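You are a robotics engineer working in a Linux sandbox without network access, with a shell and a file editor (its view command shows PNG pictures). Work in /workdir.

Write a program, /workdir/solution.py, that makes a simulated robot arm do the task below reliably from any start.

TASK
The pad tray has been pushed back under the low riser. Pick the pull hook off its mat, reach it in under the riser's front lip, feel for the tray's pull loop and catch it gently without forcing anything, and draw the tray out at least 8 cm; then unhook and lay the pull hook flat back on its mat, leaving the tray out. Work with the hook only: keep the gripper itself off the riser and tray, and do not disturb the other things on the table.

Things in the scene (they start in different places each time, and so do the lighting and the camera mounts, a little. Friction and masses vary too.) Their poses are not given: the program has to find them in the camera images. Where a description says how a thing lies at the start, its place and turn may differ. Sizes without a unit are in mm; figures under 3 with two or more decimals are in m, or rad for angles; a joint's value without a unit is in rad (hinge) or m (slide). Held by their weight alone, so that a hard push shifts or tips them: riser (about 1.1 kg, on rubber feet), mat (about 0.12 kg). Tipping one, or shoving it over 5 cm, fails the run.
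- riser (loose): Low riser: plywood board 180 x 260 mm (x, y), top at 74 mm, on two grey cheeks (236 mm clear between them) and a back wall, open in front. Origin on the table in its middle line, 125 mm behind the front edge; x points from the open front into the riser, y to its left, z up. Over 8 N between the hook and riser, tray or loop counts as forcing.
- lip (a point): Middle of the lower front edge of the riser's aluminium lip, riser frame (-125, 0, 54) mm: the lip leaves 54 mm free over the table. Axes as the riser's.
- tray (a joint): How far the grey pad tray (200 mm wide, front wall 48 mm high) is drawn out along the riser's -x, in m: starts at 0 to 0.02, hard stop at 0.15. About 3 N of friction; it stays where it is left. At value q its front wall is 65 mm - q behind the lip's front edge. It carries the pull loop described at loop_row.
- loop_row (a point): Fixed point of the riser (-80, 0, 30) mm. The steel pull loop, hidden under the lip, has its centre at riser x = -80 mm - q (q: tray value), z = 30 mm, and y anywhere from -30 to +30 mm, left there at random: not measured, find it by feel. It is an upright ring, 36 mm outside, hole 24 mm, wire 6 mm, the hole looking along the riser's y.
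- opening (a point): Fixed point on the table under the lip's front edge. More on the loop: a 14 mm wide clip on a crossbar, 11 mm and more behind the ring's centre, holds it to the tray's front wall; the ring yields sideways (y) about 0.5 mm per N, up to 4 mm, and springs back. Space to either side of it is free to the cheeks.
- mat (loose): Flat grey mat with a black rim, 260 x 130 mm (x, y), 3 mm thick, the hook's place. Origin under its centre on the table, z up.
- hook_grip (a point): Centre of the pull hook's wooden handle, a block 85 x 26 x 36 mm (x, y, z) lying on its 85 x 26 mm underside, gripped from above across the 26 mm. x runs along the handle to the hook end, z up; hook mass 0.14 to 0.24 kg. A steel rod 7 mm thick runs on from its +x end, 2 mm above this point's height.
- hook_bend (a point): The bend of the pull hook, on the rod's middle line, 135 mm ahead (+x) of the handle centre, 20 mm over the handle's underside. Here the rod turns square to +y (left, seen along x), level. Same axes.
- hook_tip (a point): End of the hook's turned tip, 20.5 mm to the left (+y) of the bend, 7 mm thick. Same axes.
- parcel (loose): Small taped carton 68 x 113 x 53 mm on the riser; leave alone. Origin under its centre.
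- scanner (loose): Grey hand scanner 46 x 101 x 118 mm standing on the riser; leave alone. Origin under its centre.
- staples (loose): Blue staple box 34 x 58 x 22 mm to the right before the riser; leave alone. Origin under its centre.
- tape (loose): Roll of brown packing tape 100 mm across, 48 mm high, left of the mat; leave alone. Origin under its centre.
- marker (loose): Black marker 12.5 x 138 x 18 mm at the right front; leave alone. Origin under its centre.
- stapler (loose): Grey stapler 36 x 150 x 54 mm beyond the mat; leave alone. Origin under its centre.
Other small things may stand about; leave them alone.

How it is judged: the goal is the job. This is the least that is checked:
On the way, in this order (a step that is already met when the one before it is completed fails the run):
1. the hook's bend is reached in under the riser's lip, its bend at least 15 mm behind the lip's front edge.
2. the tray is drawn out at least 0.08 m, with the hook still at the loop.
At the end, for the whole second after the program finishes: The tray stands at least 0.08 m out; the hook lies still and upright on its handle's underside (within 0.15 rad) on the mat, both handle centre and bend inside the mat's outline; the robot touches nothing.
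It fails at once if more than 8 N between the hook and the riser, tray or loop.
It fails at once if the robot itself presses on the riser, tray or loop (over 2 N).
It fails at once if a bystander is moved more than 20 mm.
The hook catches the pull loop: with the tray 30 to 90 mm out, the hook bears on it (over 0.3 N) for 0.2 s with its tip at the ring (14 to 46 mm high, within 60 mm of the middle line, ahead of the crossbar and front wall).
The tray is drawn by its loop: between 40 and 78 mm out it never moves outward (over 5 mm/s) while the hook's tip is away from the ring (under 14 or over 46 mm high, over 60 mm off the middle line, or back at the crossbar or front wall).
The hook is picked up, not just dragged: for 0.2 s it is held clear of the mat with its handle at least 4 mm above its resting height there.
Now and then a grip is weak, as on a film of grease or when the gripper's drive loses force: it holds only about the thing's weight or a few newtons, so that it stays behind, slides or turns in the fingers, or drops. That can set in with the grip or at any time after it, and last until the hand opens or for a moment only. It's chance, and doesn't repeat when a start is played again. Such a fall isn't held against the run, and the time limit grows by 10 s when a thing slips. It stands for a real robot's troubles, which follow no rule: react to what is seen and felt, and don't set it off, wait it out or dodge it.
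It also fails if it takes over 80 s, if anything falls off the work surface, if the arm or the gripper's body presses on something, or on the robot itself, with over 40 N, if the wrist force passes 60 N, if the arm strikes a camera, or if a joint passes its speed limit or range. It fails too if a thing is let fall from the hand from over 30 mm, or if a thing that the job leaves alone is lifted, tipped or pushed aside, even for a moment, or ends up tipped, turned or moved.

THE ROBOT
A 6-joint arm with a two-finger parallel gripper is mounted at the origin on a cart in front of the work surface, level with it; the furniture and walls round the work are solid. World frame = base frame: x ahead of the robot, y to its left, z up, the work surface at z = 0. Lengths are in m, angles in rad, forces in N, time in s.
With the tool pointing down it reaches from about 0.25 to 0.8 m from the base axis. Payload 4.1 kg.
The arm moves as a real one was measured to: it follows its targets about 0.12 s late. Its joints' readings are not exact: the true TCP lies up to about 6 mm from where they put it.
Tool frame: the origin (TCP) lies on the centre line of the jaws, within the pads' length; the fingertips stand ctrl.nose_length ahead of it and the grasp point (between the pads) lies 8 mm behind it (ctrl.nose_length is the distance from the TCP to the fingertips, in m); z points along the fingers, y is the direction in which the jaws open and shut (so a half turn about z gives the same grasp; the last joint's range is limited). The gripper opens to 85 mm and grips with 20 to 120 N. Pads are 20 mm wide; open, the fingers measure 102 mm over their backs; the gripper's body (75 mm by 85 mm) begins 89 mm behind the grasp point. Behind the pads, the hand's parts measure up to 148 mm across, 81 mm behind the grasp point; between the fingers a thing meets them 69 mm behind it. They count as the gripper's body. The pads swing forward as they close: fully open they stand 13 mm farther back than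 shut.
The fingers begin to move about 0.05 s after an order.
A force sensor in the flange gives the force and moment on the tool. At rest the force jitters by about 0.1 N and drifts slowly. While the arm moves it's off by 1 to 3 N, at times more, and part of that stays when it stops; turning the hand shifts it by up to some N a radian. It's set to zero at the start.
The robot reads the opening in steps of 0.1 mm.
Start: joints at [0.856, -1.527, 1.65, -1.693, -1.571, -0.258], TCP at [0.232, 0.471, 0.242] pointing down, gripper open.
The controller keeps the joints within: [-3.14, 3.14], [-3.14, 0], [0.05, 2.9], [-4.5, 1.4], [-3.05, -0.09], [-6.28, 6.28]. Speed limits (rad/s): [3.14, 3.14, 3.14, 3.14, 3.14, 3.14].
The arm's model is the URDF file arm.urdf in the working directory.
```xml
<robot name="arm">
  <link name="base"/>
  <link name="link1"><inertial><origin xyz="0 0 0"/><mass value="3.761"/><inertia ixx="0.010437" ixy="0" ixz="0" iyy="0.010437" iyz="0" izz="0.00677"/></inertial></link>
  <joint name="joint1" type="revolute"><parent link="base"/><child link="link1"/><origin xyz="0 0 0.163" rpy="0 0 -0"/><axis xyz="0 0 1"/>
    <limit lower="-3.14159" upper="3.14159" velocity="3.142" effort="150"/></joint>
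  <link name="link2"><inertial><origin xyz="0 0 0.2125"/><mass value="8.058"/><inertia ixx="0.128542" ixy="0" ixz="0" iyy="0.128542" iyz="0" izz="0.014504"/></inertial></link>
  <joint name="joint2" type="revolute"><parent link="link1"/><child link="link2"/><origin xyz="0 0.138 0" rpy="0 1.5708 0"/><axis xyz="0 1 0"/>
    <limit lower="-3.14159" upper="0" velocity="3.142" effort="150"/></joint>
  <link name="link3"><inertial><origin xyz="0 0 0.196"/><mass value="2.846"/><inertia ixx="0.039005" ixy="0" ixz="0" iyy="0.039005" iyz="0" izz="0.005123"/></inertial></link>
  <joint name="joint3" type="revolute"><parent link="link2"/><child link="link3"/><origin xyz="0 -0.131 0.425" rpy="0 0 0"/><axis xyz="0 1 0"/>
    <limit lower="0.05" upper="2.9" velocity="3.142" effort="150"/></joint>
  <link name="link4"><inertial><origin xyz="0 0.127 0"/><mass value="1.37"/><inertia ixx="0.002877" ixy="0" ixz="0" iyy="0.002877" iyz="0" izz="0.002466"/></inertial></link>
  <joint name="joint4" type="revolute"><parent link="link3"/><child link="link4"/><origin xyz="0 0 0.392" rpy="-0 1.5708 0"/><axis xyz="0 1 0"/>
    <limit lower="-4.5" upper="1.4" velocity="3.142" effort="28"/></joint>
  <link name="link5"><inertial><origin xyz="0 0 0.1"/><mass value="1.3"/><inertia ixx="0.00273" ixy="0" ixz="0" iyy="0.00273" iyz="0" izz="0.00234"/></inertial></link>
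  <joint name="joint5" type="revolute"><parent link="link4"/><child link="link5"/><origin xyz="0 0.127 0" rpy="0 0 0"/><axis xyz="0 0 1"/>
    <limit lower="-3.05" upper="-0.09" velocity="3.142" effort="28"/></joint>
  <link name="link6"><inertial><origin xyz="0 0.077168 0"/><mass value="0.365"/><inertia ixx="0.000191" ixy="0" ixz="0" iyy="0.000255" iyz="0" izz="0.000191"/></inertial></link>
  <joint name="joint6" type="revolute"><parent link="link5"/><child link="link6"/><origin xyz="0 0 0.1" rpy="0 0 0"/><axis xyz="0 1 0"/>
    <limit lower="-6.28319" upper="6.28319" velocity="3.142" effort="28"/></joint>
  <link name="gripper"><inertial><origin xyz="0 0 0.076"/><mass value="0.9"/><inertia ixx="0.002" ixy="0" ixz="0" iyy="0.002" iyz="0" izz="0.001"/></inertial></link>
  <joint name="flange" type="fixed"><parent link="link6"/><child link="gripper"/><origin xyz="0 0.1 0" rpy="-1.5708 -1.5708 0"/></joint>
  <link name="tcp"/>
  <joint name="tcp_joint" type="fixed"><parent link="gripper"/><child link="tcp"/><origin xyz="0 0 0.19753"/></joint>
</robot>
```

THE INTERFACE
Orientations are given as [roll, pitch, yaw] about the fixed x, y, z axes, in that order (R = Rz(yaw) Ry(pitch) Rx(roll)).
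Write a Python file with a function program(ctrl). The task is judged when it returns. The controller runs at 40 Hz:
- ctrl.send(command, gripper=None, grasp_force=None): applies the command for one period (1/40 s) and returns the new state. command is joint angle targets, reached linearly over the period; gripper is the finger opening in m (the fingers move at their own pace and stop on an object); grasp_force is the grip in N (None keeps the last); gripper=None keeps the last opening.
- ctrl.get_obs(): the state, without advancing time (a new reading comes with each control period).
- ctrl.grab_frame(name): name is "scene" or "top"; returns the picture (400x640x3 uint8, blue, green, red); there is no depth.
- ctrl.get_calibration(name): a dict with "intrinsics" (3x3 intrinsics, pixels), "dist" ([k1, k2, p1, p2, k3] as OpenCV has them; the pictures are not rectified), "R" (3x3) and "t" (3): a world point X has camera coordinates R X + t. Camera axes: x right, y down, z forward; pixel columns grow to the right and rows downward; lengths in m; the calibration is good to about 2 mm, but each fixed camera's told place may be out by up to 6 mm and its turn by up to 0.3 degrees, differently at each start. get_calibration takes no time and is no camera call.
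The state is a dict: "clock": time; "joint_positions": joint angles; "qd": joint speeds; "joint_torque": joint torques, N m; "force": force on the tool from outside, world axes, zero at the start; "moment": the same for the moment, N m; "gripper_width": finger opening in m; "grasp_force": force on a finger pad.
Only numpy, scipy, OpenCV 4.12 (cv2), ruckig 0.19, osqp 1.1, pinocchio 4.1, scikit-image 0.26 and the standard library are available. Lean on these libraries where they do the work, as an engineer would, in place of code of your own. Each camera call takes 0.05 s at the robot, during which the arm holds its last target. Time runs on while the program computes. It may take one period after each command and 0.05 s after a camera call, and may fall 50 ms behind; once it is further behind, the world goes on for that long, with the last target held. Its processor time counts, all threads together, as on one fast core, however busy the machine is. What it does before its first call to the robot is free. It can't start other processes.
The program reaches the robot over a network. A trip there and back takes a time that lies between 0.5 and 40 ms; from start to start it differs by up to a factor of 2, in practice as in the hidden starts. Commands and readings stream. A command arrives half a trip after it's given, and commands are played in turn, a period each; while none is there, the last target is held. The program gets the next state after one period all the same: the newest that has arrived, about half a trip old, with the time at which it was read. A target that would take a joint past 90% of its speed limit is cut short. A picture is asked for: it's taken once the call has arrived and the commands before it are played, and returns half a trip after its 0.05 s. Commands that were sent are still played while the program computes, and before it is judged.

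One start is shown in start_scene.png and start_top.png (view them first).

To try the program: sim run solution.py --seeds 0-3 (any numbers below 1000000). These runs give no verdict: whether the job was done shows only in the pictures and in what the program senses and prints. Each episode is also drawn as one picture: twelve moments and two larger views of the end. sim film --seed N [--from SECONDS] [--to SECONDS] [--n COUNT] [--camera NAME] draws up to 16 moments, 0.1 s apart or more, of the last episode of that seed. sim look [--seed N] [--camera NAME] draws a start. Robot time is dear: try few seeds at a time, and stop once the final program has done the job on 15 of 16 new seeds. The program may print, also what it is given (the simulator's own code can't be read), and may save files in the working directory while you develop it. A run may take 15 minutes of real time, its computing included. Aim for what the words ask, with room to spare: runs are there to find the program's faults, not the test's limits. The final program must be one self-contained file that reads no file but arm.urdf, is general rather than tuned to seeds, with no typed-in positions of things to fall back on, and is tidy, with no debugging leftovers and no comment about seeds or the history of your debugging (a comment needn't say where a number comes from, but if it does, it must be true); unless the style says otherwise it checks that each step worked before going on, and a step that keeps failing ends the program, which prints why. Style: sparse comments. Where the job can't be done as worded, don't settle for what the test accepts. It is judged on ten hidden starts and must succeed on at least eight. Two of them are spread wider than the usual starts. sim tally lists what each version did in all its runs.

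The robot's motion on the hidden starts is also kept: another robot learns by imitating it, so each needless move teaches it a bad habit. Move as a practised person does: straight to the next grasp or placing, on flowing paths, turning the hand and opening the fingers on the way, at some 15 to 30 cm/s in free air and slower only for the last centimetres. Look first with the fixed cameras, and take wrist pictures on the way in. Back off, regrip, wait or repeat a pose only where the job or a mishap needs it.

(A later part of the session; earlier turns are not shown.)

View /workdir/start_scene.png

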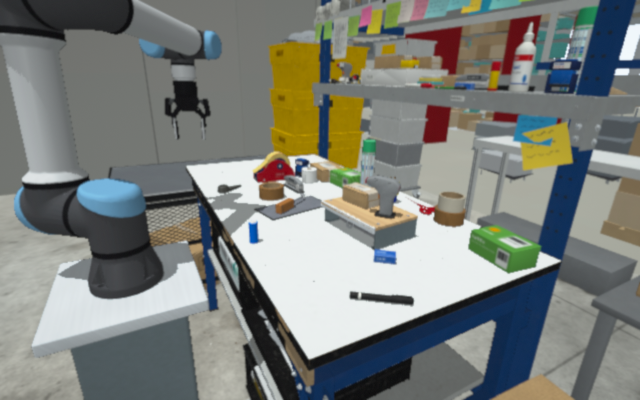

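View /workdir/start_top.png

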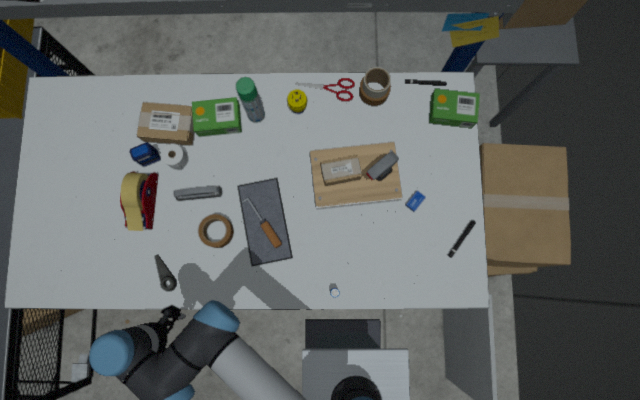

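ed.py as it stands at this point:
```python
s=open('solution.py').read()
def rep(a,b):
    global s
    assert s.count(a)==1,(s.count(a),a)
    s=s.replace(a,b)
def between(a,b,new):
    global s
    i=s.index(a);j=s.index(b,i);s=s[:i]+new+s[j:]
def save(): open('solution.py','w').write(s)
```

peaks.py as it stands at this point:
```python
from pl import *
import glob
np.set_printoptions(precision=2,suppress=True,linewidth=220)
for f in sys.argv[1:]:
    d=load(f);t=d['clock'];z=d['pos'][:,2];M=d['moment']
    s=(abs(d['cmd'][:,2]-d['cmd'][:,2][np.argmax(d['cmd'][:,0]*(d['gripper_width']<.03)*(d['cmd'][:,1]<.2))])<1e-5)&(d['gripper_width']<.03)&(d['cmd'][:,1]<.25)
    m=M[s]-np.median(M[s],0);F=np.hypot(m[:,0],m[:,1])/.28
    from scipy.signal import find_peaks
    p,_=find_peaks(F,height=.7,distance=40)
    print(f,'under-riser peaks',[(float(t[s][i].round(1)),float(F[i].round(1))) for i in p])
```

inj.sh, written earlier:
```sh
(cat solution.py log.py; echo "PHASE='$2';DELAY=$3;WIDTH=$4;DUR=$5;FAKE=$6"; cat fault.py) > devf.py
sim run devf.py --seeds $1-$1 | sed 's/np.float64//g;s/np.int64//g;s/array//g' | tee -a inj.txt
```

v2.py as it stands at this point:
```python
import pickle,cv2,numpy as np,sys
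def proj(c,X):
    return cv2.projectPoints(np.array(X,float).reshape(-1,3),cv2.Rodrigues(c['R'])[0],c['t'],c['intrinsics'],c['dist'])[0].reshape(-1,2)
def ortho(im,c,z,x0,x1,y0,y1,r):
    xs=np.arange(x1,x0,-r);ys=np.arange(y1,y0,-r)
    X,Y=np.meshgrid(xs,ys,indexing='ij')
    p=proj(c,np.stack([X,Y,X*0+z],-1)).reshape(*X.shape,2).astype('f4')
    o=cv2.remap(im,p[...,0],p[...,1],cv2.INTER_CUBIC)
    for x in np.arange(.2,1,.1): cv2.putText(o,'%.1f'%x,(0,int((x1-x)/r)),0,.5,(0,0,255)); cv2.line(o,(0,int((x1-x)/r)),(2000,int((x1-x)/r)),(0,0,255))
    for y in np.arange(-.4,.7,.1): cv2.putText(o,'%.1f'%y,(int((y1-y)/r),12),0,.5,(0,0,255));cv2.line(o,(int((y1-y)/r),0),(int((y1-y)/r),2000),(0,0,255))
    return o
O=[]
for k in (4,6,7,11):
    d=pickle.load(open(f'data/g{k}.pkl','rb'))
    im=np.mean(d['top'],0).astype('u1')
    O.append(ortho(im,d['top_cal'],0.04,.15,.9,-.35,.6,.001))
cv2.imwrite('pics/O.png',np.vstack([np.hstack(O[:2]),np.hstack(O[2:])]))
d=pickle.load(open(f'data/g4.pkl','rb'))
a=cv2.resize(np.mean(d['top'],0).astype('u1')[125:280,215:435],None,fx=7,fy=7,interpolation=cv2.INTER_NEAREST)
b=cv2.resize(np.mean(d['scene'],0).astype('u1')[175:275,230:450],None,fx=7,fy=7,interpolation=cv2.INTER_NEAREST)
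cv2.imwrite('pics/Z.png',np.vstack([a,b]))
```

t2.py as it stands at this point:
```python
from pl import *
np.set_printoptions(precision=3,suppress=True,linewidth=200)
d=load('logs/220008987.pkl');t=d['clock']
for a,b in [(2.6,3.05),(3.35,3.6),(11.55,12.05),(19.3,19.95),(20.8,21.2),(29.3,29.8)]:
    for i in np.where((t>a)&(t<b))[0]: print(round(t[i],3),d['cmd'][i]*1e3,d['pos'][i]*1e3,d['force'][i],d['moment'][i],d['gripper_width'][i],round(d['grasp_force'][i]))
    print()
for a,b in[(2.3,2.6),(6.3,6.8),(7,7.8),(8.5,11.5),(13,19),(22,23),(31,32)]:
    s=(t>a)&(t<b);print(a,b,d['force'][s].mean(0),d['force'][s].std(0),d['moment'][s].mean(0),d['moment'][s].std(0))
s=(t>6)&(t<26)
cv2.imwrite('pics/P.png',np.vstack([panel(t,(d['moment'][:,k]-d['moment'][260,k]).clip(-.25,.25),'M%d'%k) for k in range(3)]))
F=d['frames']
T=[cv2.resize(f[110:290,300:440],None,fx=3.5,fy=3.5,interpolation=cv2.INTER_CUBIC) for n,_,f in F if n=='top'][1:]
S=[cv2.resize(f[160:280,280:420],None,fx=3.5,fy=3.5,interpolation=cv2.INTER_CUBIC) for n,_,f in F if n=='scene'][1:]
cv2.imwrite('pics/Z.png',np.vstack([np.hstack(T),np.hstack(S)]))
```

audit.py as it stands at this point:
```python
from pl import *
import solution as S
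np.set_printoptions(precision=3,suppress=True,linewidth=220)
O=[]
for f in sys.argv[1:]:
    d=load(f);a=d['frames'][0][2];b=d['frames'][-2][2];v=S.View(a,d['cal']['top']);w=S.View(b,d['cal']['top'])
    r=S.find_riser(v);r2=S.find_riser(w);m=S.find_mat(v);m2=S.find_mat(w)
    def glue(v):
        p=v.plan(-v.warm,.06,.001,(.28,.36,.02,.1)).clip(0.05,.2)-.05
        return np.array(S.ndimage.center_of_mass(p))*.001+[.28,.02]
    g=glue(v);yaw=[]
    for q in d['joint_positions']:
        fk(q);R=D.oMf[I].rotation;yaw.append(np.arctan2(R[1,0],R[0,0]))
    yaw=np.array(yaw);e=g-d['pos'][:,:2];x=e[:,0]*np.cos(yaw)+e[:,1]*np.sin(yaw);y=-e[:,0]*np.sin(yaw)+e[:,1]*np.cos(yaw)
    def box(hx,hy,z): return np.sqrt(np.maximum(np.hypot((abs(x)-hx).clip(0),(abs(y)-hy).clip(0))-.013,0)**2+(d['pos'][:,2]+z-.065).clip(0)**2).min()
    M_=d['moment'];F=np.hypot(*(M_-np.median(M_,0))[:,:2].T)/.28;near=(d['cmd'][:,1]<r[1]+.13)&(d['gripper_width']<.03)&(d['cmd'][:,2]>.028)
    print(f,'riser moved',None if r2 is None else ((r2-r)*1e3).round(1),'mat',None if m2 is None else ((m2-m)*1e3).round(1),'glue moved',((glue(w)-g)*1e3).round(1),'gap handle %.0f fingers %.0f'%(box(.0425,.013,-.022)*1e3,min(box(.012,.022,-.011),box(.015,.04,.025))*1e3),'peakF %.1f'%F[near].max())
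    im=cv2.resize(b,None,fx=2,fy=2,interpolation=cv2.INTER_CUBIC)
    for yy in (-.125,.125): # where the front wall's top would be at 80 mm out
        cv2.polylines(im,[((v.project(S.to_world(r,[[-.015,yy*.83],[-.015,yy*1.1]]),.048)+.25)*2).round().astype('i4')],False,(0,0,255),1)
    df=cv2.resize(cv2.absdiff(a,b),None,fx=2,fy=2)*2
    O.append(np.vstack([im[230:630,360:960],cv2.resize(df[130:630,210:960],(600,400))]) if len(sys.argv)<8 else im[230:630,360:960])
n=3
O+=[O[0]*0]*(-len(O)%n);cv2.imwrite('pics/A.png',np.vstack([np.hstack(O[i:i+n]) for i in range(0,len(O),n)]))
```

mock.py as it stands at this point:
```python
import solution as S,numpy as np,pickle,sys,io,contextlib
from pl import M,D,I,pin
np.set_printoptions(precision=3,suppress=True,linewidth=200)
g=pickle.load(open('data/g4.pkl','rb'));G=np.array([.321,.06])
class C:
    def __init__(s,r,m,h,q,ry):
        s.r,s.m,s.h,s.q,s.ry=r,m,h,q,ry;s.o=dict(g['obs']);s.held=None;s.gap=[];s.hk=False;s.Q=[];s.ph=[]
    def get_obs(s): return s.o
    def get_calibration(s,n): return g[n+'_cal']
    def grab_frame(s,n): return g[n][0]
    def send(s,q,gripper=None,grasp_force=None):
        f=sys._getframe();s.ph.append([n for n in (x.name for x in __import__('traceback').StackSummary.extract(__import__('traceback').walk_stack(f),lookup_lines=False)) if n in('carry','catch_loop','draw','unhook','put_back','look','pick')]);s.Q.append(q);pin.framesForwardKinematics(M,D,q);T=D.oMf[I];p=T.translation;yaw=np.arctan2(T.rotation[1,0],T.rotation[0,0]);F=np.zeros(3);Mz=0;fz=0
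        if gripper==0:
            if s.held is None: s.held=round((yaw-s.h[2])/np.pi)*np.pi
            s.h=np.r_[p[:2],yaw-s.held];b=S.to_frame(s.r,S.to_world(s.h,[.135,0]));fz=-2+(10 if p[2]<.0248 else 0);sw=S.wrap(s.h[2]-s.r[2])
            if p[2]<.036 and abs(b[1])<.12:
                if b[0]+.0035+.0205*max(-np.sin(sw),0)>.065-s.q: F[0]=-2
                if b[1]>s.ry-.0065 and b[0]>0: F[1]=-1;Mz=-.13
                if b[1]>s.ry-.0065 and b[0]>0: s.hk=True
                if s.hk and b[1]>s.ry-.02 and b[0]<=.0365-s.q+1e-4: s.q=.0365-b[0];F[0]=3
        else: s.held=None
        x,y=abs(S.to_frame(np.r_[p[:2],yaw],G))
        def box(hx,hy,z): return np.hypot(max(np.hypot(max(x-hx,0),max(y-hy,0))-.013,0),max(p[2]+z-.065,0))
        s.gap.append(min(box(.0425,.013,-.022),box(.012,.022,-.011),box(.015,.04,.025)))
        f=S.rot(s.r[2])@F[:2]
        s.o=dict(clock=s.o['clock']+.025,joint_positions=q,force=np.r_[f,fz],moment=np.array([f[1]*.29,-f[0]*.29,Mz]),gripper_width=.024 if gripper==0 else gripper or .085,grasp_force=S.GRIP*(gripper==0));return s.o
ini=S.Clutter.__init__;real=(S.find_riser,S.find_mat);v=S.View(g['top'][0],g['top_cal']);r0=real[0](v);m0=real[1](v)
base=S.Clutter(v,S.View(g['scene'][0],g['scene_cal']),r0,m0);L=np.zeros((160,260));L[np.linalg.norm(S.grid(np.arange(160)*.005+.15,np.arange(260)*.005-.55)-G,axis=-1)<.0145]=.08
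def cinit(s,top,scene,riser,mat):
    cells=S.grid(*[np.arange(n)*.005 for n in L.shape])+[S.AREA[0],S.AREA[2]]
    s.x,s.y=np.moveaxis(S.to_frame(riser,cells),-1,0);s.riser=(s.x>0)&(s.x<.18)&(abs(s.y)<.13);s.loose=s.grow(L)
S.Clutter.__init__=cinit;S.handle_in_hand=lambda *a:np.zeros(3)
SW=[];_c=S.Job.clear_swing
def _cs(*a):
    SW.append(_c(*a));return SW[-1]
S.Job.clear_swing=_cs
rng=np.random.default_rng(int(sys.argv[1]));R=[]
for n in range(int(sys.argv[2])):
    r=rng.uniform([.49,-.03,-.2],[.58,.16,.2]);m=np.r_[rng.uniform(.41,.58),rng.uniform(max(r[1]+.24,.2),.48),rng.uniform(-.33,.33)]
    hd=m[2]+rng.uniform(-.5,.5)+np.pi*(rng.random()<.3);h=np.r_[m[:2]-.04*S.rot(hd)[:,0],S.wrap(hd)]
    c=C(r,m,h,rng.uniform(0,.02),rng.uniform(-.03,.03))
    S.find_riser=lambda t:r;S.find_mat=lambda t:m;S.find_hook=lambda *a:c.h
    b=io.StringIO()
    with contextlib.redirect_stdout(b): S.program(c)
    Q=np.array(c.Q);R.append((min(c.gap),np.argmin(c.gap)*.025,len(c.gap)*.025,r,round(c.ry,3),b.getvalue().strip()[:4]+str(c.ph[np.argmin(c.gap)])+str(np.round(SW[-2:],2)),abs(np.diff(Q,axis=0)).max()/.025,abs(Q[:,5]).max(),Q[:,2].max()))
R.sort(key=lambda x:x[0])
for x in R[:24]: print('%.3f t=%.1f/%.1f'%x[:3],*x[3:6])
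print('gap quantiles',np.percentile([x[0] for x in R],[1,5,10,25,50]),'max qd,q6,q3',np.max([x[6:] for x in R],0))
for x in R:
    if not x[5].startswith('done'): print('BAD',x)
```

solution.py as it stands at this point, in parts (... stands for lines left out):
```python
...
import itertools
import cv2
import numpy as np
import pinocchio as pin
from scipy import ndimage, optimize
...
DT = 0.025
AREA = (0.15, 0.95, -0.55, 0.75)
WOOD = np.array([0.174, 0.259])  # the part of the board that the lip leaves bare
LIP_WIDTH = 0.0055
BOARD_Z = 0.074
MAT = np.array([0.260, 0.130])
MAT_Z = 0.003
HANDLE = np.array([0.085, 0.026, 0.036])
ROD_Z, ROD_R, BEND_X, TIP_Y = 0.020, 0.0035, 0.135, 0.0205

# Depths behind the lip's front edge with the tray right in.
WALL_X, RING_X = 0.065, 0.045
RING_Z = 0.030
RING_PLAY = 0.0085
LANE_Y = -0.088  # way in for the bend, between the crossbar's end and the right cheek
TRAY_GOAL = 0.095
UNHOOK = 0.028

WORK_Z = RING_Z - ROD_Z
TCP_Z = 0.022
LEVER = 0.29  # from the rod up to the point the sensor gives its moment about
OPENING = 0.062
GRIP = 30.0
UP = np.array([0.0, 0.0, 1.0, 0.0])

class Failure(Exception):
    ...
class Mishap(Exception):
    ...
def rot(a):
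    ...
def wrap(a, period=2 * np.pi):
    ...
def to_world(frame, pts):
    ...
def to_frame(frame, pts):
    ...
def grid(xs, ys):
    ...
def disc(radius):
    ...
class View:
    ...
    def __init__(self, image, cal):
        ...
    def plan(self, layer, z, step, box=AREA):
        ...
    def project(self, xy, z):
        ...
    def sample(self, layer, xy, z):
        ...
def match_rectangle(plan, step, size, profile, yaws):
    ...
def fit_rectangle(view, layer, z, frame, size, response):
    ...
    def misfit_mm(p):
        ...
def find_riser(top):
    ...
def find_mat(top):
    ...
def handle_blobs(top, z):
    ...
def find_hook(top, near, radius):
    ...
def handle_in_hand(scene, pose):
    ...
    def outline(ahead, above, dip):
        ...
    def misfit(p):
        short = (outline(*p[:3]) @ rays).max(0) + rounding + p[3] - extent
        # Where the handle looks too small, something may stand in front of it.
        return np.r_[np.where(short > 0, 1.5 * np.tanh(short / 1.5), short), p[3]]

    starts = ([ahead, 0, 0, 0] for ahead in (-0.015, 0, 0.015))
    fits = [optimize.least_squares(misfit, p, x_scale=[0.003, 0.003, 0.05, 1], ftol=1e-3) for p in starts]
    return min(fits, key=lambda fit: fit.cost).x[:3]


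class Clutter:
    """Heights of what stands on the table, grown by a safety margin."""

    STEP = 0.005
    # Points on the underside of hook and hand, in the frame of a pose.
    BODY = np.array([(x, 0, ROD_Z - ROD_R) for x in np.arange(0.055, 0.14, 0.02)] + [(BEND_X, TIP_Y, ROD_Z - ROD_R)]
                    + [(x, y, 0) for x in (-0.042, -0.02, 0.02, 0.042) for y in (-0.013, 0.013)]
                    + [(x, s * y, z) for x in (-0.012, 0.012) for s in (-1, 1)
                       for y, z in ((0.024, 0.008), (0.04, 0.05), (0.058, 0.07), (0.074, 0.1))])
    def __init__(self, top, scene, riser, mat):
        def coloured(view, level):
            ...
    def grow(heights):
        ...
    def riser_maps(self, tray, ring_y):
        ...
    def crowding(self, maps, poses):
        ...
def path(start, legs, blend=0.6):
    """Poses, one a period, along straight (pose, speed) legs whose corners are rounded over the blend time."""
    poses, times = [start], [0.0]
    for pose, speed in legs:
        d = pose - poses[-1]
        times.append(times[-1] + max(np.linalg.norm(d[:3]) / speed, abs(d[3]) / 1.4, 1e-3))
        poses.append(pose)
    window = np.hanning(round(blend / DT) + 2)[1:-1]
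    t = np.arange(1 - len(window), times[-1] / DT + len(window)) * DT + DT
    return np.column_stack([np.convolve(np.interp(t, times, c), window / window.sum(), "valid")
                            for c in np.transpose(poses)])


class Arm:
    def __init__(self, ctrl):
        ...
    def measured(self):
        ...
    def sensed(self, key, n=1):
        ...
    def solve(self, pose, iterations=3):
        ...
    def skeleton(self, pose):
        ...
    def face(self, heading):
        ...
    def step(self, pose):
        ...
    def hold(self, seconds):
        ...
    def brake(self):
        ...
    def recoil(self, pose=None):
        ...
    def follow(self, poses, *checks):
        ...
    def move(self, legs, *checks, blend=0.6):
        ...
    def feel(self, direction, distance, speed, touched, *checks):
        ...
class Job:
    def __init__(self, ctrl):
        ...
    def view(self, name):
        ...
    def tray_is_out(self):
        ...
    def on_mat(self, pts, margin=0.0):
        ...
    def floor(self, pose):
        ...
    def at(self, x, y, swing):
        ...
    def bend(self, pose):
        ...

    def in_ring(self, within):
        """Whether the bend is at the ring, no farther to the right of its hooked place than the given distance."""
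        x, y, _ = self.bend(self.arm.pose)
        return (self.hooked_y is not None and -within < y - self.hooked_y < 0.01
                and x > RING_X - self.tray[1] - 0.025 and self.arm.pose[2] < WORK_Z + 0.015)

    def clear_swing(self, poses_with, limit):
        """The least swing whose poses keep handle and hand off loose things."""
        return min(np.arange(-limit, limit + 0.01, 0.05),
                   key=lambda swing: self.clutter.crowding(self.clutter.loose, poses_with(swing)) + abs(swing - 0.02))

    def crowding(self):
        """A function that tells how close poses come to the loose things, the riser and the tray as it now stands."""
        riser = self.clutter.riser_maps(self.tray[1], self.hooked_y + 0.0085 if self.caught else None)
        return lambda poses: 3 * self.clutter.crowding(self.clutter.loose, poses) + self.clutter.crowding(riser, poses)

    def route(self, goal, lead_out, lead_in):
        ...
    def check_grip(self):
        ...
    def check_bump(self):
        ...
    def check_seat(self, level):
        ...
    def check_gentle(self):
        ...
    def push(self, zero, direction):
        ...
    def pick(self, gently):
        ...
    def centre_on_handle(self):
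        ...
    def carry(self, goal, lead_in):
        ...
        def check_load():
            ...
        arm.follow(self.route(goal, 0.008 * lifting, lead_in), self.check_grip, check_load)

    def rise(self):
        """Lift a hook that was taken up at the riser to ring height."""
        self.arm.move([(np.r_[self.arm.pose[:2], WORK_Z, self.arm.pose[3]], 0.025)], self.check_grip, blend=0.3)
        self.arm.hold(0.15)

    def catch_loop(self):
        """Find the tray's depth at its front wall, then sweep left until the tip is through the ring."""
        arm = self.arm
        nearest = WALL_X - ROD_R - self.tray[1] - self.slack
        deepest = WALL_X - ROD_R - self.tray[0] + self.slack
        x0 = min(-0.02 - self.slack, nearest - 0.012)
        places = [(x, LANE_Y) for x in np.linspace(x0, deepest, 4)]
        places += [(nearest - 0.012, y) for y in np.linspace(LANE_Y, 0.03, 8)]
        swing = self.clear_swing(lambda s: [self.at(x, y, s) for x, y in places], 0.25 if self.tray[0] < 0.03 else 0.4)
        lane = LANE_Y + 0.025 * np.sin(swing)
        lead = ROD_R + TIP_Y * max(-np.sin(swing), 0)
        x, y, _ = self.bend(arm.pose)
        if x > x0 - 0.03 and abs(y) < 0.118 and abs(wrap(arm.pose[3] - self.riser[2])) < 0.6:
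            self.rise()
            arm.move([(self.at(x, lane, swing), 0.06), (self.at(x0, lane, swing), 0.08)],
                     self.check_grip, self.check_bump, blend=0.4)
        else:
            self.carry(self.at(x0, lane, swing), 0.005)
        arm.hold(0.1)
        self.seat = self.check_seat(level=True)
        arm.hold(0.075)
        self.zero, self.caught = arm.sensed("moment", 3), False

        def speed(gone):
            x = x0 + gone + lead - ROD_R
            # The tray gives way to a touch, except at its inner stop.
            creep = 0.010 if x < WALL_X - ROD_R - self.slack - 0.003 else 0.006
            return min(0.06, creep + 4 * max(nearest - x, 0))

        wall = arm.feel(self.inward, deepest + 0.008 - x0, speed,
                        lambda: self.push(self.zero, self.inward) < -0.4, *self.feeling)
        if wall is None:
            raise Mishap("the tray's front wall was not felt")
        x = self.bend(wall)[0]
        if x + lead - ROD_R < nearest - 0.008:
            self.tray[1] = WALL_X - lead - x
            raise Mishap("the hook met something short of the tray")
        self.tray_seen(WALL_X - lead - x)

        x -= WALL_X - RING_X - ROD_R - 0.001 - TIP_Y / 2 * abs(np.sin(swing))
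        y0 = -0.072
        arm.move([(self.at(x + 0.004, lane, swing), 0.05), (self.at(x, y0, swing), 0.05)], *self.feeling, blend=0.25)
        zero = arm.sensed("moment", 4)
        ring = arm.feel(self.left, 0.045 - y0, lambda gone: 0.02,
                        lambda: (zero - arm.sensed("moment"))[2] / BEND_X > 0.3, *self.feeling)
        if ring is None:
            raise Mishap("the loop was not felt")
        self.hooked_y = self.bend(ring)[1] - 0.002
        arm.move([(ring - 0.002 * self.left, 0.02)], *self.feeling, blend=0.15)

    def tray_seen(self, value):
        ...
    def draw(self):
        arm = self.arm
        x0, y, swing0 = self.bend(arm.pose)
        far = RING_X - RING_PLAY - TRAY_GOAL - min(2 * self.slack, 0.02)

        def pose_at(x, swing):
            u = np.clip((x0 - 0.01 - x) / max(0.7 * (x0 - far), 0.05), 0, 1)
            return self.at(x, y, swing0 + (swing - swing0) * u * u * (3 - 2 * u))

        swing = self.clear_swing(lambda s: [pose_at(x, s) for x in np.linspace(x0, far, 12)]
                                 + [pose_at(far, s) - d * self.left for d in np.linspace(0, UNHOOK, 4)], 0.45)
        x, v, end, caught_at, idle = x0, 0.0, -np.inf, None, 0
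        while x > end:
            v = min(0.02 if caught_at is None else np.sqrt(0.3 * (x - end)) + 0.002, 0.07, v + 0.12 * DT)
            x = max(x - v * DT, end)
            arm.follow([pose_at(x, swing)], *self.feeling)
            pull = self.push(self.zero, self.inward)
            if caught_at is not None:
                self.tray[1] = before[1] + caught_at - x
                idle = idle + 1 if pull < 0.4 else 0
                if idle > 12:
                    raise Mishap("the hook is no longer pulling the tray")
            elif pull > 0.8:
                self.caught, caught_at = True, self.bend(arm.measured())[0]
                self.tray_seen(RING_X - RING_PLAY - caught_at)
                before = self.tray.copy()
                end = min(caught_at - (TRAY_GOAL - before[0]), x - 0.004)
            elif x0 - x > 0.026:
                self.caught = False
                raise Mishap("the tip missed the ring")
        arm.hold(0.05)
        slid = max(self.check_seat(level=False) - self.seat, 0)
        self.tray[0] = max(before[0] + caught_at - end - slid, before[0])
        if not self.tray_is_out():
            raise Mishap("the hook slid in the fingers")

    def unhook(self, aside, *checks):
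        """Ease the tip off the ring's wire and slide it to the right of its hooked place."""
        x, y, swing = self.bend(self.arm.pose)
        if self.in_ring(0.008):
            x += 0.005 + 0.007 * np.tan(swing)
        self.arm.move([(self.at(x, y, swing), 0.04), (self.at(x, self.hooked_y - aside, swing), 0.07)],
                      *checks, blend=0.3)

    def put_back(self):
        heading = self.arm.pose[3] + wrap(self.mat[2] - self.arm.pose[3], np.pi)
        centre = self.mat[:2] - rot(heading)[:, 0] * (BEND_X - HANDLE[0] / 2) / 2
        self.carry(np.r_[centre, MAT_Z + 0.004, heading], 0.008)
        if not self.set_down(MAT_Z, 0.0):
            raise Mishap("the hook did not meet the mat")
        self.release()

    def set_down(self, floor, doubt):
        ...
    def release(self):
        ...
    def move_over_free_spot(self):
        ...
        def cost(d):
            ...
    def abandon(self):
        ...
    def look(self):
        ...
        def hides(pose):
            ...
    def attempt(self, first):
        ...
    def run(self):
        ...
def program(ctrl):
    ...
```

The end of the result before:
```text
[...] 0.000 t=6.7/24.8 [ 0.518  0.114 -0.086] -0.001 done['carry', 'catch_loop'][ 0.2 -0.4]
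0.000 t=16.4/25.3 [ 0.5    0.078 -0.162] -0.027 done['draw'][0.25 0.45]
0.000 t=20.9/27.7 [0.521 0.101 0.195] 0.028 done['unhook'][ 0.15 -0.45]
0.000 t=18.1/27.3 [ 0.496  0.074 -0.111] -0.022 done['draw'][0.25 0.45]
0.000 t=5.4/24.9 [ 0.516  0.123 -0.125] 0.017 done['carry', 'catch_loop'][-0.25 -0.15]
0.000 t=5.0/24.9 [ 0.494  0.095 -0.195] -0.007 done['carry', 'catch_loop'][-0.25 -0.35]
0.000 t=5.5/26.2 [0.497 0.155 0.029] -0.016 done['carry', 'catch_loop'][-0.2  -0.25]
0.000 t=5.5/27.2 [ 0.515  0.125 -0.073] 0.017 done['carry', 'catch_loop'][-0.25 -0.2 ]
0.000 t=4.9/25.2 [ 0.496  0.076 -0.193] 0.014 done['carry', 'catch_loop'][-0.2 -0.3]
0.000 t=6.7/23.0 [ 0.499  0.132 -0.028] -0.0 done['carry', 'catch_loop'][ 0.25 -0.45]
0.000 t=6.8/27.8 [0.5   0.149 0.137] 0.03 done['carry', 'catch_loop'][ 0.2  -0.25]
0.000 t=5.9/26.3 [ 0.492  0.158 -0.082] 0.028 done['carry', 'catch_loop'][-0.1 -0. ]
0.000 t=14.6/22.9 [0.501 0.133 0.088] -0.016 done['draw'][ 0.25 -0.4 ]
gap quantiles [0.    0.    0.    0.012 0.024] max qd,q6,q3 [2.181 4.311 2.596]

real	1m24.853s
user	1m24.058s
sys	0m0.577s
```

```bash
cd /workdir; sed -e '/^rng=np/,$d' mock.py > m2.py; cat >> m2.py <<'E'
r=np.array([0.521,0.159,-0.074]);m=np.array([.45,.43,0.]);h=np.array([.41,.43,0.1])
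c=C(r,m,h,.01,.015);S.find_riser=lambda t:r;S.find_mat=lambda t:m;S.find_hook=lambda *a:c.h
_r=S.Job.route
def rr(s,*a):
    p=_r(s,*a)
    if not s.caught:
        for x in p[::4]: print(x,s.clutter.crowding(s.clutter.loose,[x]),s.crowding()([x]))
    return p
S.Job.route=rr
S.program(c);print(min(c.gap),np.argmin(c.gap)*.025,SW)
E
python3 m2.py
```

```text
[0.41  0.43  0.003 0.1  ] 0 0
[0.41  0.43  0.003 0.1  ] 0 0
[0.41  0.43  0.004 0.1  ] 0 0
[0.41  0.43  0.005 0.1  ] 0 0
[0.41  0.43  0.008 0.1  ] 0 0
[0.41  0.43  0.014 0.1  ] 0 0
[0.41  0.43  0.024 0.1  ] 0 0
[0.41  0.43  0.037 0.1  ] 0 0
[0.409 0.428 0.05  0.099] 0 0
[0.407 0.422 0.061 0.094] 0 0
[0.401 0.41  0.067 0.083] 0 0
[0.394 0.392 0.07  0.068] 0 0
[0.385 0.371 0.07  0.051] 0 0
[0.376 0.35  0.07  0.034] 0 0
[0.369 0.329 0.07  0.016] 0 0
[ 0.363  0.307  0.07  -0.002] 0 0
[ 0.361  0.284  0.07  -0.021] 0 0
[ 0.359  0.261  0.07  -0.039] 0 0
[ 0.359  0.238  0.07  -0.058] 0 0
[ 0.358  0.215  0.07  -0.076] 0 0
[ 0.357  0.192  0.07  -0.095] 0 0
[ 0.357  0.169  0.07  -0.113] 0 0
[ 0.356  0.146  0.07  -0.132] 0 0
[ 0.356  0.125  0.069 -0.149] 0 0
[ 0.355  0.108  0.065 -0.163] 1 3
[ 0.355  0.098  0.057 -0.171] 4 12
[ 0.355  0.095  0.046 -0.174] 4 12
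[ 0.355  0.094  0.033 -0.174] 40 120
[ 0.355  0.094  0.022 -0.174] 40 120
[ 0.355  0.094  0.015 -0.174] 40 120
[ 0.355  0.094  0.011 -0.174] 40 120
[ 0.355  0.094  0.01  -0.174] 40 120
[ 0.355  0.094  0.01  -0.174] 40 120
[ 0.355  0.094  0.01  -0.174] 40 120
done: tray 95 to 108 mm out, hook on its mat
0.0 5.325 [np.float64(-0.10000000000000003), np.float64(-1.1102230246251565e-16)]
```

```bash
cd /workdir; python3 - <<'E'
import pickle,cv2,numpy as np,solution as S
d=pickle.load(open('data/g4.pkl','rb'));v=S.View(d['scene'][0],d['scene_cal']);im=np.mean(d['scene'],0).astype('u1')
ys=np.arange(-.1,.1,.00025);zs=np.arange(.16,-.03,-.00025);Y,Z=np.meshgrid(ys,zs)
xy=np.array([.2316,.4712])+Y[...,None]*np.array([np.sin(1.114),-np.cos(1.114)])
uv=v.project(xy,Z+.242).astype('f4');o=cv2.remap(im,uv[...,0],uv[...,1],cv2.INTER_CUBIC)
for z in range(-20,160,20): r=int((160-z)*4);cv2.line(o,(0,r),(800,r),(0,0,255));cv2.putText(o,str(z),(0,r),0,.5,(0,0,255))
for y in range(-80,100,20): cv2.line(o,(400+y*4,0),(400+y*4,800),(0,0,255));cv2.putText(o,str(y),(400+y*4,12),0,.5,(0,0,255))
cv2.imwrite('pics/Z.png',o)
E
```

View /workdir/pics/Z.png

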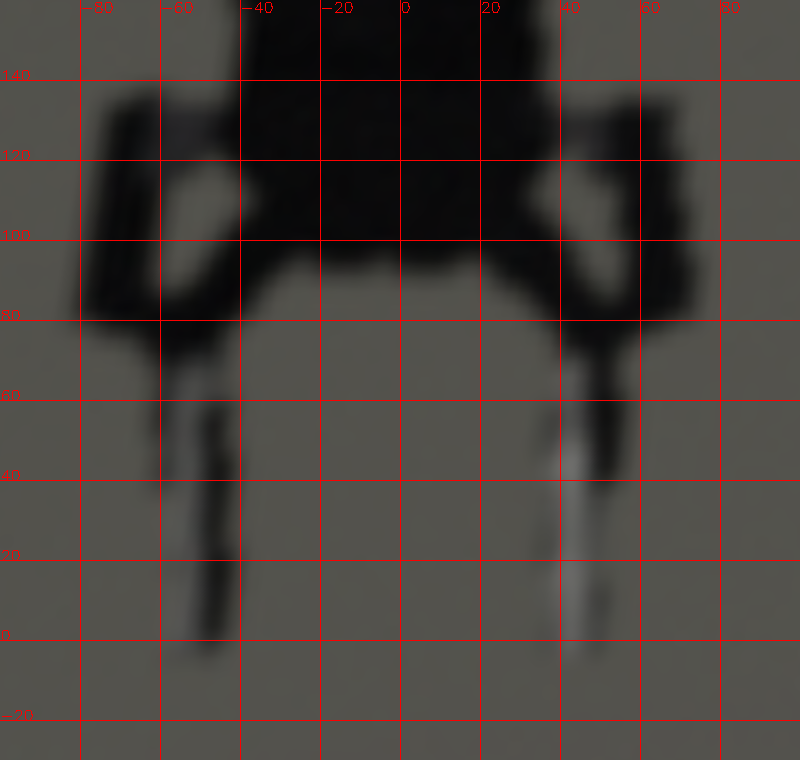

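```bash
cd /workdir; python3 - <<'E'
from ed import *
rep("((0.024, 0.008), (0.04, 0.05), (0.058, 0.07), (0.074, 0.1))","((0.023, 0.01), (0.029, 0.048), (0.05, 0.085), (0.07, 0.12))")
between("    def unhook","    def put_back",'''    def unhooked(self, pose, aside):
        """Pose with the bend to the right of its hooked place; a handle swung to the left stays there."""
        x, y, swing = self.bend(pose)
        shift = y - self.hooked_y + aside
        if swing < -0.02:
            return pose - [0, 0, 0, shift / (BEND_X * np.cos(swing - 0.1))]
        return pose - shift * self.left

    def unhook(self, aside, *checks):
        """Ease the tip off the ring's wire and slide it out sideways."""
        eased = self.arm.pose
        if self.in_ring(0.008):
            eased = eased + (0.005 + 0.007 * max(np.tan(self.bend(eased)[2]), 0)) * self.inward
        self.arm.move([(eased, 0.04), (self.unhooked(eased, aside), 0.07)], *checks, blend=0.3)

''')
rep("[pose_at(far, s) - d * self.left for d in np.linspace(0, UNHOOK, 4)], 0.45)","[self.unhooked(pose_at(far, s), d) for d in np.linspace(0, UNHOOK, 4)], 0.45)")
rep("max(0.7 * (x0 - far), 0.05)","0.05")
rep("abs(d[3]) / 1.4","abs(d[3]) / min(1.4, speed / 0.12)")
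rep("self.hooked_y + 0.0085","self.hooked_y + HOOKED_OFFSET")
rep("UNHOOK = 0.028\n","UNHOOK = 0.028\nHOOKED_OFFSET = 0.0085  # from the bend to the ring, along the tip\n")
save()
t=open('mock.py').read().replace("box(.015,.04,.025)","box(.012,.029,.026),box(.018,.05,.063)");open('mock.py','w').write(t)
t=open('audit.py').read().replace("box(.015,.04,.025)","box(.012,.029,.026),box(.018,.05,.063)");open('audit.py','w').write(t)
E
time python3 mock.py 0 300
```

```text
0.000 t=15.5/23.8 [0.507 0.07  0.009] 0.005 done['draw'][ 0.25 -0.45]
0.000 t=15.7/23.5 [ 0.506  0.044 -0.175] 0.016 done['draw'][ 0.25 -0.35]
0.000 t=16.8/25.3 [0.491 0.107 0.071] -0.019 done['draw'][ 0.2  -0.45]
0.000 t=17.8/25.7 [ 0.501  0.087 -0.092] -0.006 done['draw'][ 0.25 -0.4 ]
0.000 t=5.5/26.7 [ 0.491  0.127 -0.002] -0.014 done['carry', 'catch_loop'][-0.25 -0.15]
0.000 t=15.9/24.1 [ 0.5    0.078 -0.162] -0.027 done['draw'][ 0.25 -0.45]
0.000 t=5.4/25.0 [ 0.516  0.123 -0.125] 0.017 done['carry', 'catch_loop'][-0.25 -0.  ]
0.000 t=5.0/25.0 [ 0.494  0.095 -0.195] -0.007 done['carry', 'catch_loop'][-0.2 -0.1]
0.000 t=5.5/26.2 [0.497 0.155 0.029] -0.016 done['carry', 'catch_loop'][-0.25 -0.05]
0.000 t=5.4/27.2 [ 0.515  0.125 -0.073] 0.017 done['carry', 'catch_loop'][-0.25 -0.05]
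0.000 t=5.5/24.5 [ 0.494  0.155 -0.018] -0.004 done['carry', 'catch_loop'][-0.25 -0.  ]
0.000 t=6.0/26.5 [ 0.503  0.14  -0.097] 0.003 done['carry', 'catch_loop'][-0.25 -0.  ]
0.000 t=18.1/25.6 [ 0.504  0.047 -0.053] 0.027 done['draw'][ 0.25 -0.45]
0.000 t=6.7/23.0 [ 0.499  0.132 -0.028] -0.0 done['carry', 'catch_loop'][ 0.25 -0.2 ]
0.000 t=16.8/24.9 [ 0.513  0.07  -0.195] -0.027 done['draw'][ 0.25 -0.45]
0.005 t=6.4/22.6 [ 0.515  0.118 -0.084] -0.008 done['carry', 'catch_loop'][ 0.25 -0.25]
0.006 t=18.1/26.3 [ 0.51   0.094 -0.078] 0.0 done['draw'][ 0.25 -0.4 ]
0.007 t=14.5/22.9 [0.501 0.133 0.088] -0.016 done['draw'][ 0.25 -0.4 ]
0.007 t=16.1/24.1 [ 0.505  0.059 -0.135] -0.005 done['draw'][ 0.15 -0.45]
0.007 t=17.9/26.4 [ 0.51   0.102 -0.012] -0.028 done['draw'][ 0.25 -0.45]
0.007 t=18.0/26.4 [0.501 0.097 0.13 ] 0.018 done['draw'][ 0.25 -0.45]
0.007 t=17.7/25.8 [ 0.502  0.052 -0.174] 0.004 done['draw'][ 0.2 -0.4]
0.007 t=7.1/26.4 [ 0.492  0.158 -0.082] 0.028 done['catch_loop'][-0.25 -0.  ]
0.008 t=5.6/23.3 [ 0.507  0.141 -0.167] -0.009 done['carry', 'catch_loop'][-0.25 -0.  ]
gap quantiles [0.    0.004 0.012 0.021 0.025] max qd,q6,q3 [2.181 4.311 2.605]

real	1m21.818s
user	1m21.946s
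sys	0m0.330s
```

```bash
cd /workdir; python3 - <<'E'
from ed import *
between("    def catch_loop","        def speed(gone):",'''    def line_up(self, depth):
        """Bring the bend into the lane, short of the depth; returns the swing to feel with."""
        arm = self.arm
        outside, inside = min(-0.02 - self.slack, depth - 0.012), depth - 0.008
        places = [(x, y) for x in (inside, depth + 0.02) for y in np.linspace(LANE_Y, 0.03, 8)]
        swing = self.clear_swing(lambda s: [self.at(x, y, s) for x, y in places], 0.25 if self.tray[0] < 0.03 else 0.4)
        lane = LANE_Y + 0.025 * np.sin(swing)
        ready = self.at(inside, lane, swing)

        def stage(s):
            return self.at(outside + TIP_Y * min(np.sin(s), 0), lane, s)

        first_swing = self.clear_swing(lambda s: np.linspace(stage(s), ready, 6), 0.5, swing)
        x, y, heading = self.bend(arm.pose)
        if x > outside - 0.03 and abs(y) < 0.118 and abs(heading) < 0.8:
            self.rise()
            arm.move([(self.at(x, lane, first_swing), 0.06), (stage(first_swing), 0.08)],
                     self.check_grip, self.check_bump, blend=0.4)
        else:
            self.carry(stage(first_swing), 0.005)
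        arm.hold(0.1)
        self.seat = self.check_seat(level=True)
        if abs(first_swing - swing) > 0.01:
            arm.move([(ready, 0.07)], self.check_grip, self.check_bump, blend=0.4)
            arm.hold(0.1)
        arm.hold(0.075)
        self.zero, self.caught = arm.sensed("moment", 3), False

    def catch_loop(self):
        """Find the tray's depth at its front wall, then sweep left until the tip is through the ring."""
        arm = self.arm
        nearest = WALL_X - ROD_R - self.tray[1] - self.slack
        deepest = WALL_X - ROD_R - self.tray[0] + self.slack
        self.line_up(nearest)
        x0, lane, swing = self.bend(arm.pose)
        lead = ROD_R + TIP_Y * max(-np.sin(swing), 0)

''')
rep('''short of the depth; returns the swing to feel with."""''','''short of the depth, and note the sensor's reading there."""''')
between("    def clear_swing","    def crowding(self):",'''    def clear_swing(self, poses_with, limit, preferred=0.0):
        """The swing nearest the preferred one whose poses keep handle and hand off loose things."""
        return min(np.arange(-limit, limit + 0.01, 0.05),
                   key=lambda s: self.clutter.crowding(self.clutter.loose, poses_with(s)) + abs(s - preferred - 0.02))

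''')
save()
E
sed -i 's/SW\[-2:\]/SW[-3:]/' mock.py; python3 mock.py 0 300
```

```text
0.000 t=14.3/36.4 [ 0.491  0.127 -0.002] -0.014 done['catch_loop'][-0.25  0.5  -0.15]
0.000 t=15.9/24.1 [ 0.5    0.078 -0.162] -0.027 done['draw'][ 0.25  0.25 -0.45]
0.000 t=15.4/24.4 [0.491 0.101 0.196] -0.004 done['draw'][-0.2  -0.15  0.45]
0.000 t=8.3/27.1 [ 0.494  0.095 -0.195] -0.007 done['catch_loop'][-0.25  0.5  -0.1 ]
0.000 t=8.3/36.5 [ 0.492  0.158 -0.082] 0.028 done['catch_loop'][-0.25 -0.3  -0.  ]
0.000 t=16.1/26.0 [0.495 0.093 0.144] -0.01 done['draw'][-0.2  -0.15  0.45]
0.000 t=18.1/25.6 [ 0.504  0.047 -0.053] 0.027 done['draw'][ 0.25  0.25 -0.45]
0.000 t=15.6/23.4 [ 0.506  0.044 -0.175] 0.016 done['draw'][ 0.15  0.15 -0.4 ]
0.001 t=16.4/35.4 [ 0.496  0.074 -0.111] -0.022 done['catch_loop'][-0.25  0.3  -0.45]
0.002 t=8.7/26.6 [ 0.501  0.087 -0.092] -0.006 done['catch_loop'][-0.25  0.45 -0.3 ]
0.004 t=8.2/23.7 [ 0.499  0.132 -0.028] -0.0 done['catch_loop'][-0.25  0.5  -0.05]
0.007 t=17.0/35.0 [ 0.51   0.094 -0.078] 0.0 done['catch_loop'][-0.25  0.35 -0.2 ]
0.008 t=16.4/35.8 [ 0.506  0.094 -0.047] 0.017 done['catch_loop'][-0.2  0.4 -0.1]
0.008 t=6.6/27.2 [ 0.515  0.125 -0.073] 0.017 done['catch_loop'][-0.25 -0.5  -0.05]
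0.009 t=16.5/24.8 [0.507 0.07  0.009] 0.005 done['draw'][0.15 0.15 0.45]
0.009 t=18.2/26.7 [0.491 0.105 0.087] 0.03 done['draw'][ 0.25  0.25 -0.45]
0.010 t=16.9/25.1 [0.501 0.075 0.114] 0.019 done['draw'][0.25 0.25 0.45]
0.010 t=16.6/33.8 [ 0.513  0.07  -0.195] -0.027 done['catch_loop'][-0.25  0.5  -0.45]
0.010 t=16.4/37.6 [0.501 0.132 0.126] 0.021 done['catch_loop'][-0.25  0.45 -0.05]
0.011 t=16.9/37.2 [ 0.515  0.099 -0.089] 0.004 done['catch_loop'][-0.25  0.5  -0.1 ]
0.011 t=16.9/35.5 [ 0.51   0.102 -0.012] -0.028 done['catch_loop'][-0.25  0.4  -0.45]
0.011 t=6.6/25.2 [ 0.516  0.123 -0.125] 0.017 done['catch_loop'][-0.2 -0.5 -0. ]
0.011 t=6.7/26.2 [0.497 0.155 0.029] -0.016 done['catch_loop'][-0.25 -0.5  -0.05]
0.012 t=21.8/29.3 [ 0.495  0.012 -0.167] 0.029 done['draw'][0.25 0.25 0.45]
gap quantiles [0.    0.009 0.016 0.022 0.025] max qd,q6,q3 [2.181 4.311 2.605]
```

```bash
cd /workdir; sed -i 's/b.getvalue().strip()\[:4\]+/b.getvalue().strip()[:45]+/' mock.py; python3 mock.py 0 300 | grep -E 'BAD|gap' | cut -c1-260
```

```text
gap quantiles [0.    0.009 0.016 0.022 0.025] max qd,q6,q3 [2.181 4.311 2.605]
```

```bash
cd /workdir; sed -e '/^rng=np/,$d' mock.py > m2.py; cat >> m2.py <<'E'
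for r,q in (([0.515,0.099,-0.089],.019),([0.51,0.102,-0.012],.01),([.492,.158,-.082],.002)):
  for hd in (0.1,3.):
    r=np.array(r);m=np.array([.45,.43,0.]);h=np.array([.41,.43,hd])
    c=C(r,m,h,q,.004);S.find_riser=lambda t:r;S.find_mat=lambda t:m;S.find_hook=lambda *a:c.h
    SW.clear();S.program(c);print(round(min(c.gap),3),len(c.gap)*.025,np.round(SW,2),[(k,sum(1 for p in c.ph if p and p[0]==k)*.025) for k in ('carry','catch_loop','draw')])
E
python3 m2.py; python3 mock.py 0 300 | grep -v ' done:.* done' | cut -c1-200 | grep ' s: '
```

```text
done: tray 95 to 103 mm out, hook on its mat
0.021 22.875 [-0.   0.2 -0.1] [('carry', 7.15), ('catch_loop', 7.425000000000001), ('draw', 2.075)]
done: tray 95 to 115 mm out, hook on its mat
0.011 33.75 [-0.25  0.5  -0.1 ] [('carry', 7.325), ('catch_loop', 18.025000000000002), ('draw', 2.125)]
done: tray 95 to 107 mm out, hook on its mat
0.022 23.8 [-0.    0.15 -0.2 ] [('carry', 7.15), ('catch_loop', 8.225), ('draw', 2.2)]
done: tray 95 to 115 mm out, hook on its mat
0.011 35.375 [-0.25  0.4  -0.2 ] [('carry', 7.300000000000001), ('catch_loop', 19.675), ('draw', 2.125)]
done: tray 95 to 104 mm out, hook on its mat
0.021 23.975 [-0.15 -0.45 -0.  ] [('carry', 5.925000000000001), ('catch_loop', 9.625), ('draw', 2.1750000000000003)]
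done: tray 95 to 115 mm out, hook on its mat
0.02 27.1 [-0.25 -0.45 -0.  ] [('carry', 6.4750000000000005), ('catch_loop', 12.200000000000001), ('draw', 2.125)]
```

```bash
cd /workdir; python3 - <<'E'
from ed import *
rep("        places = [(x, y) for x in (inside, depth + 0.02) for y in np.linspace(LANE_Y, 0.03, 8)]\n","        places = [(inside, LANE_Y)] + [(depth + self.slack - 0.016, y) for y in np.linspace(LANE_Y, 0.03, 8)]\n")
rep("        ready = self.at(inside, lane, swing)\n","")
rep("np.linspace(stage(s), ready, 6)","np.linspace(stage(s), self.at(inside, lane, swing), 6)")
rep("[(ready, 0.07)]","[(self.at(inside, lane, swing), 0.07)]")
rep("""        first_swing = self.clear_swing(lambda s: np.linspace(stage(s), self.at(inside, lane, swing), 6), 0.5, swing)
""","""        def way_in(s):
            start, end = stage(s), self.at(inside, lane, swing)
            return np.linspace(start, np.r_[end[:3], start[3] + swing - s], 6)

        first_swing = self.clear_swing(way_in, 0.5, swing)
""")
rep("""            arm.move([(self.at(x, lane, first_swing), 0.06), (stage(first_swing), 0.08)],""","""            arm.move([(self.at(x, lane, heading), 0.06), (stage(first_swing), 0.08)],""")
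save()
E
python3 m2.py | grep -v done; python3 mock.py 1 300 | cut -c1-150 | sed -n '1,10p;25,40p'; rm inj.txt; sh inj.sh 154 draw 1.6 0.028 0.15 1;  sh inj.sh 215 draw 1.2 0.028 0.6 1; python3 audit.py $(grep -o 'logs/.*pkl' inj.txt);python3 peaks.py $(grep -o 'logs/.*pkl' inj.txt)
```

```text
0.021 22.875 [-0.   0.2 -0.1] [('carry', 7.15), ('catch_loop', 7.425000000000001), ('draw', 2.075)]
0.02 25.275000000000002 [ 0.05  0.25 -0.1 ] [('carry', 7.25), ('catch_loop', 9.475), ('draw', 2.275)]
0.022 23.8 [-0.    0.15 -0.2 ] [('carry', 7.15), ('catch_loop', 8.225), ('draw', 2.2)]
0.02 26.8 [-0.    0.15 -0.2 ] [('carry', 7.275), ('catch_loop', 11.0), ('draw', 2.25)]
0.021 23.975 [-0.15 -0.45 -0.  ] [('carry', 5.925000000000001), ('catch_loop', 9.625), ('draw', 2.1750000000000003)]
0.02 27.1 [-0.25 -0.45 -0.  ] [('carry', 6.4750000000000005), ('catch_loop', 12.200000000000001), ('draw', 2.125)]
0.000 t=14.3/23.4 [ 0.497  0.063 -0.115] -0.021 done: tray 95 to 107 mm out, hook on its mat['draw'][-0.25  0.1   0.45]
0.000 t=18.1/26.1 [ 0.501  0.038 -0.163] 0.009 done: tray 95 to 115 mm out, hook on its mat['draw'][ 0.2   0.2  -0.45]
0.000 t=8.0/24.5 [ 0.494  0.116 -0.104] 0.011 done: tray 95 to 109 mm out, hook on its mat['catch_loop'][-0.25  0.5  -0.05]
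0.000 t=15.7/24.2 [ 0.491  0.091 -0.107] 0.017 done: tray 95 to 105 mm out, hook on its mat['draw'][ 0.25  0.25 -0.25]
0.000 t=15.6/23.6 [0.5   0.077 0.089] 0.017 done: tray 95 to 102 mm out, hook on its mat['draw'][ 0.25  0.25 -0.45]
0.000 t=14.1/22.3 [ 0.502  0.092 -0.068] -0.01 done: tray 95 to 105 mm out, hook on its mat['draw'][ 0.25  0.25 -0.4 ]
0.002 t=19.3/27.3 [ 0.491  0.084 -0.11 ] 0.013 done: tray 95 to 115 mm out, hook on its mat['draw'][ 0.25  0.25 -0.4 ]
0.003 t=7.0/28.6 [ 0.503  0.122 -0.112] 0.024 done: tray 95 to 115 mm out, hook on its mat['catch_loop'][-0.25 -0.5  -0.  ]
0.006 t=8.9/27.9 [ 0.494  0.075 -0.139] 0.009 done: tray 95 to 109 mm out, hook on its mat['catch_loop'][-0.25  0.4  -0.2 ]
0.007 t=18.9/27.2 [ 0.496  0.095 -0.141] 0.007 done: tray 95 to 115 mm out, hook on its mat['draw'][ 0.25  0.35 -0.35]
gap quantiles [0.    0.011 0.019 0.022 0.024] max qd,q6,q3 [2.08  4.273 2.589]
seed 154: ran (33.6 s, 0.07 s of it while the program computed)
  peaks (forces smoothed over 0.04 s; joint_speed as a share of its limit): {'wrist_N': 15.0, 'joint_speed': 0.21}
  printed:
      0.00 __init__ (([ 0.542 ,  0.1315, -0.0862]), ([0.4363, 0.4238, 0.2261]), ([0.4034, 0.3865, 0.3875]))
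      2.99 pick ((0.024505), ([0.4034, 0.3865, 0.003 , 0.3875]))
      2.99 clear_swing ((-0.0), (0))
      2.99 clear_swing ((0.3), (0))
      2.99 route ((0.095), 3.7750000000000004, (-0.17), (0))
      seat [ 0.0072 -0.0042  0.0035]
      10.51 tray_seen ((0.0145), ([0.0053, 0.02  ]))
      14.93 catch_loop [ 0.0315 -0.0113  0.    ]
      14.93 clear_swing ((-0.05), (0))
      15.58 tray_seen ((0.0143), ([0.0051, 0.02  ]))
      seat [ 0.0263 -0.0147 -0.0206]
    17.2 s: the hook slid in the fingers
      18.14 set_down (True, ([ 0.3448,  0.144 ,  0.0105, -0.1437]))
      20.14 look (([ 0.3607,  0.1425, -0.1564]), ([-0.1367, -0.2572]))
      23.90 pick ((0.024505), ([ 0.3607,  0.1425,  0.    , -0.1564]))
      seat [ 0.0113 -0.0043  0.034 ]
      24.75 clear_swing ((-0.0), (0))
      25.28 tray_seen ((0.0892), ([0.0836, 0.0948]))
      seat [ 0.0108 -0.0056  0.0008]
      25.68 draw [0.095  0.1063]
      26.50 route ((0.07), 2.875, (0.57), (0))
      30.10 set_down (True, ([0.3912, 0.4134, 0.0044, 0.2261]))
      32.12 look (([0.3913, 0.4173, 0.2159]), ([-0.0453,  0.0038]))
    done: tray 95 to 106 mm out, hook on its mat
    LOG logs/223452816.pkl
seed 154 drawn, picture: /workdir/pics/film_35_154.png
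1 run
seed 215: ran (56.77 s, 0.12 s of it while the program computed)
  peaks (forces smoothed over 0.04 s; joint_speed as a share of its limit): {'wrist_N': 14.39, 'joint_speed': 0.21}
  printed:
      0.00 __init__ (([ 0.5955, -0.1746,  0.1056]), ([0.4579, 0.3691, 0.0452]), ([0.4939, 0.368 , 3.1337]))
      3.26 pick ((0.024505), ([0.4939, 0.368 , 0.003 , 3.1337]))
      3.26 clear_swing ((-0.0), (0))
      3.26 clear_swing ((-0.0), (0))
      3.26 route ((0.045), 4.325, (-3.03), (0))
    6.7 s: the hook is slipping from the fingers
      10.18 set_down (True, ([ 0.4304, -0.2549,  0.0073,  0.2269]))
      12.06 look (([ 0.4221, -0.2496,  0.232 ]), ([-0.0638, -0.6165]))
      15.64 pick ((0.024505), ([ 0.4221, -0.2496,  0.    ,  0.232 ]))
      15.64 clear_swing ((-0.0), (0))
      15.64 clear_swing ((-0.0), (0))
      seat [ 0.0053  0.0038 -0.0231]
      22.60 tray_seen ((0.0031), ([0.    , 0.0092]))
      27.25 catch_loop [ 0.0429 -0.0067  0.    ]
      27.25 clear_swing ((-0.0), (0))
      27.90 tray_seen ((0.0029), ([0.   , 0.009]))
    28.9 s: the hook is no longer pulling the tray
      29.77 set_down (True, ([ 0.4375, -0.1991,  0.0105,  0.1056]))
      31.62 look (([ 0.4789, -0.1892,  0.0816]), ([-0.0043, -0.5587]))
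      35.61 pick ((0.024505), ([ 0.4794, -0.1951,  0.    ,  0.0816]))
      seat [ 0.0062  0.0046 -0.0427]
      36.46 clear_swing ((-0.0), (0))
    36.7 s: the hook is slipping from the fingers
      38.40 set_down (False, ([ 0.4811, -0.1949,  0.003 ,  0.1088]))
      40.30 look (([ 0.4797, -0.189 ,  0.0996]), ([-0.0035, -0.5585]))
      44.17 pick ((0.024505), ([ 0.4803, -0.1948,  0.    ,  0.0996]))
      seat [ 0.0063  0.0048 -0.0555]
      45.02 clear_swing ((-0.0), (0))
      45.85 tray_seen ((0.0299), ([0.0249, 0.035 ]))
      seat [ 0.0064  0.0047 -0.0298]
      47.17 draw [0.0949 0.1051]
      48.03 route ((0.07), 4.275, (-0.06), (0))
      53.21 set_down (True, ([0.4117, 0.3671, 0.0036, 0.0452]))
      55.23 look (([0.4113, 0.3697, 0.05  ]), ([-0.0466,  0.0026]))
    done: tray 95 to 105 mm out, hook on its mat
    LOG logs/223547319.pkl
seed 215 drawn, picture: /workdir/pics/film_36_215.png
1 run
logs/223452816.pkl riser moved [ 0.9  0.1 -2.4] mat [-0.2 -0.  -0.2] glue moved [ 0.1 -0.1] gap handle 28 fingers 31 peakF 6.0
logs/223547319.pkl riser moved [ 0.   0.2 -0.6] mat [-0.2  0.  -1.3] glue moved [0. 0.] gap handle 34 fingers 65 peakF 5.8
logs/223452816.pkl under-riser peaks [(10.5, 3.2), (15.6, 3.3), (16.8, 6.0), (25.3, 3.2)]
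logs/223547319.pkl under-riser peaks [(22.6, 2.6), (27.0, 1.3), (28.4, 3.6), (29.6, 3.0), (37.5, 0.8), (45.8, 3.5), (47.3, 2.7)]
```

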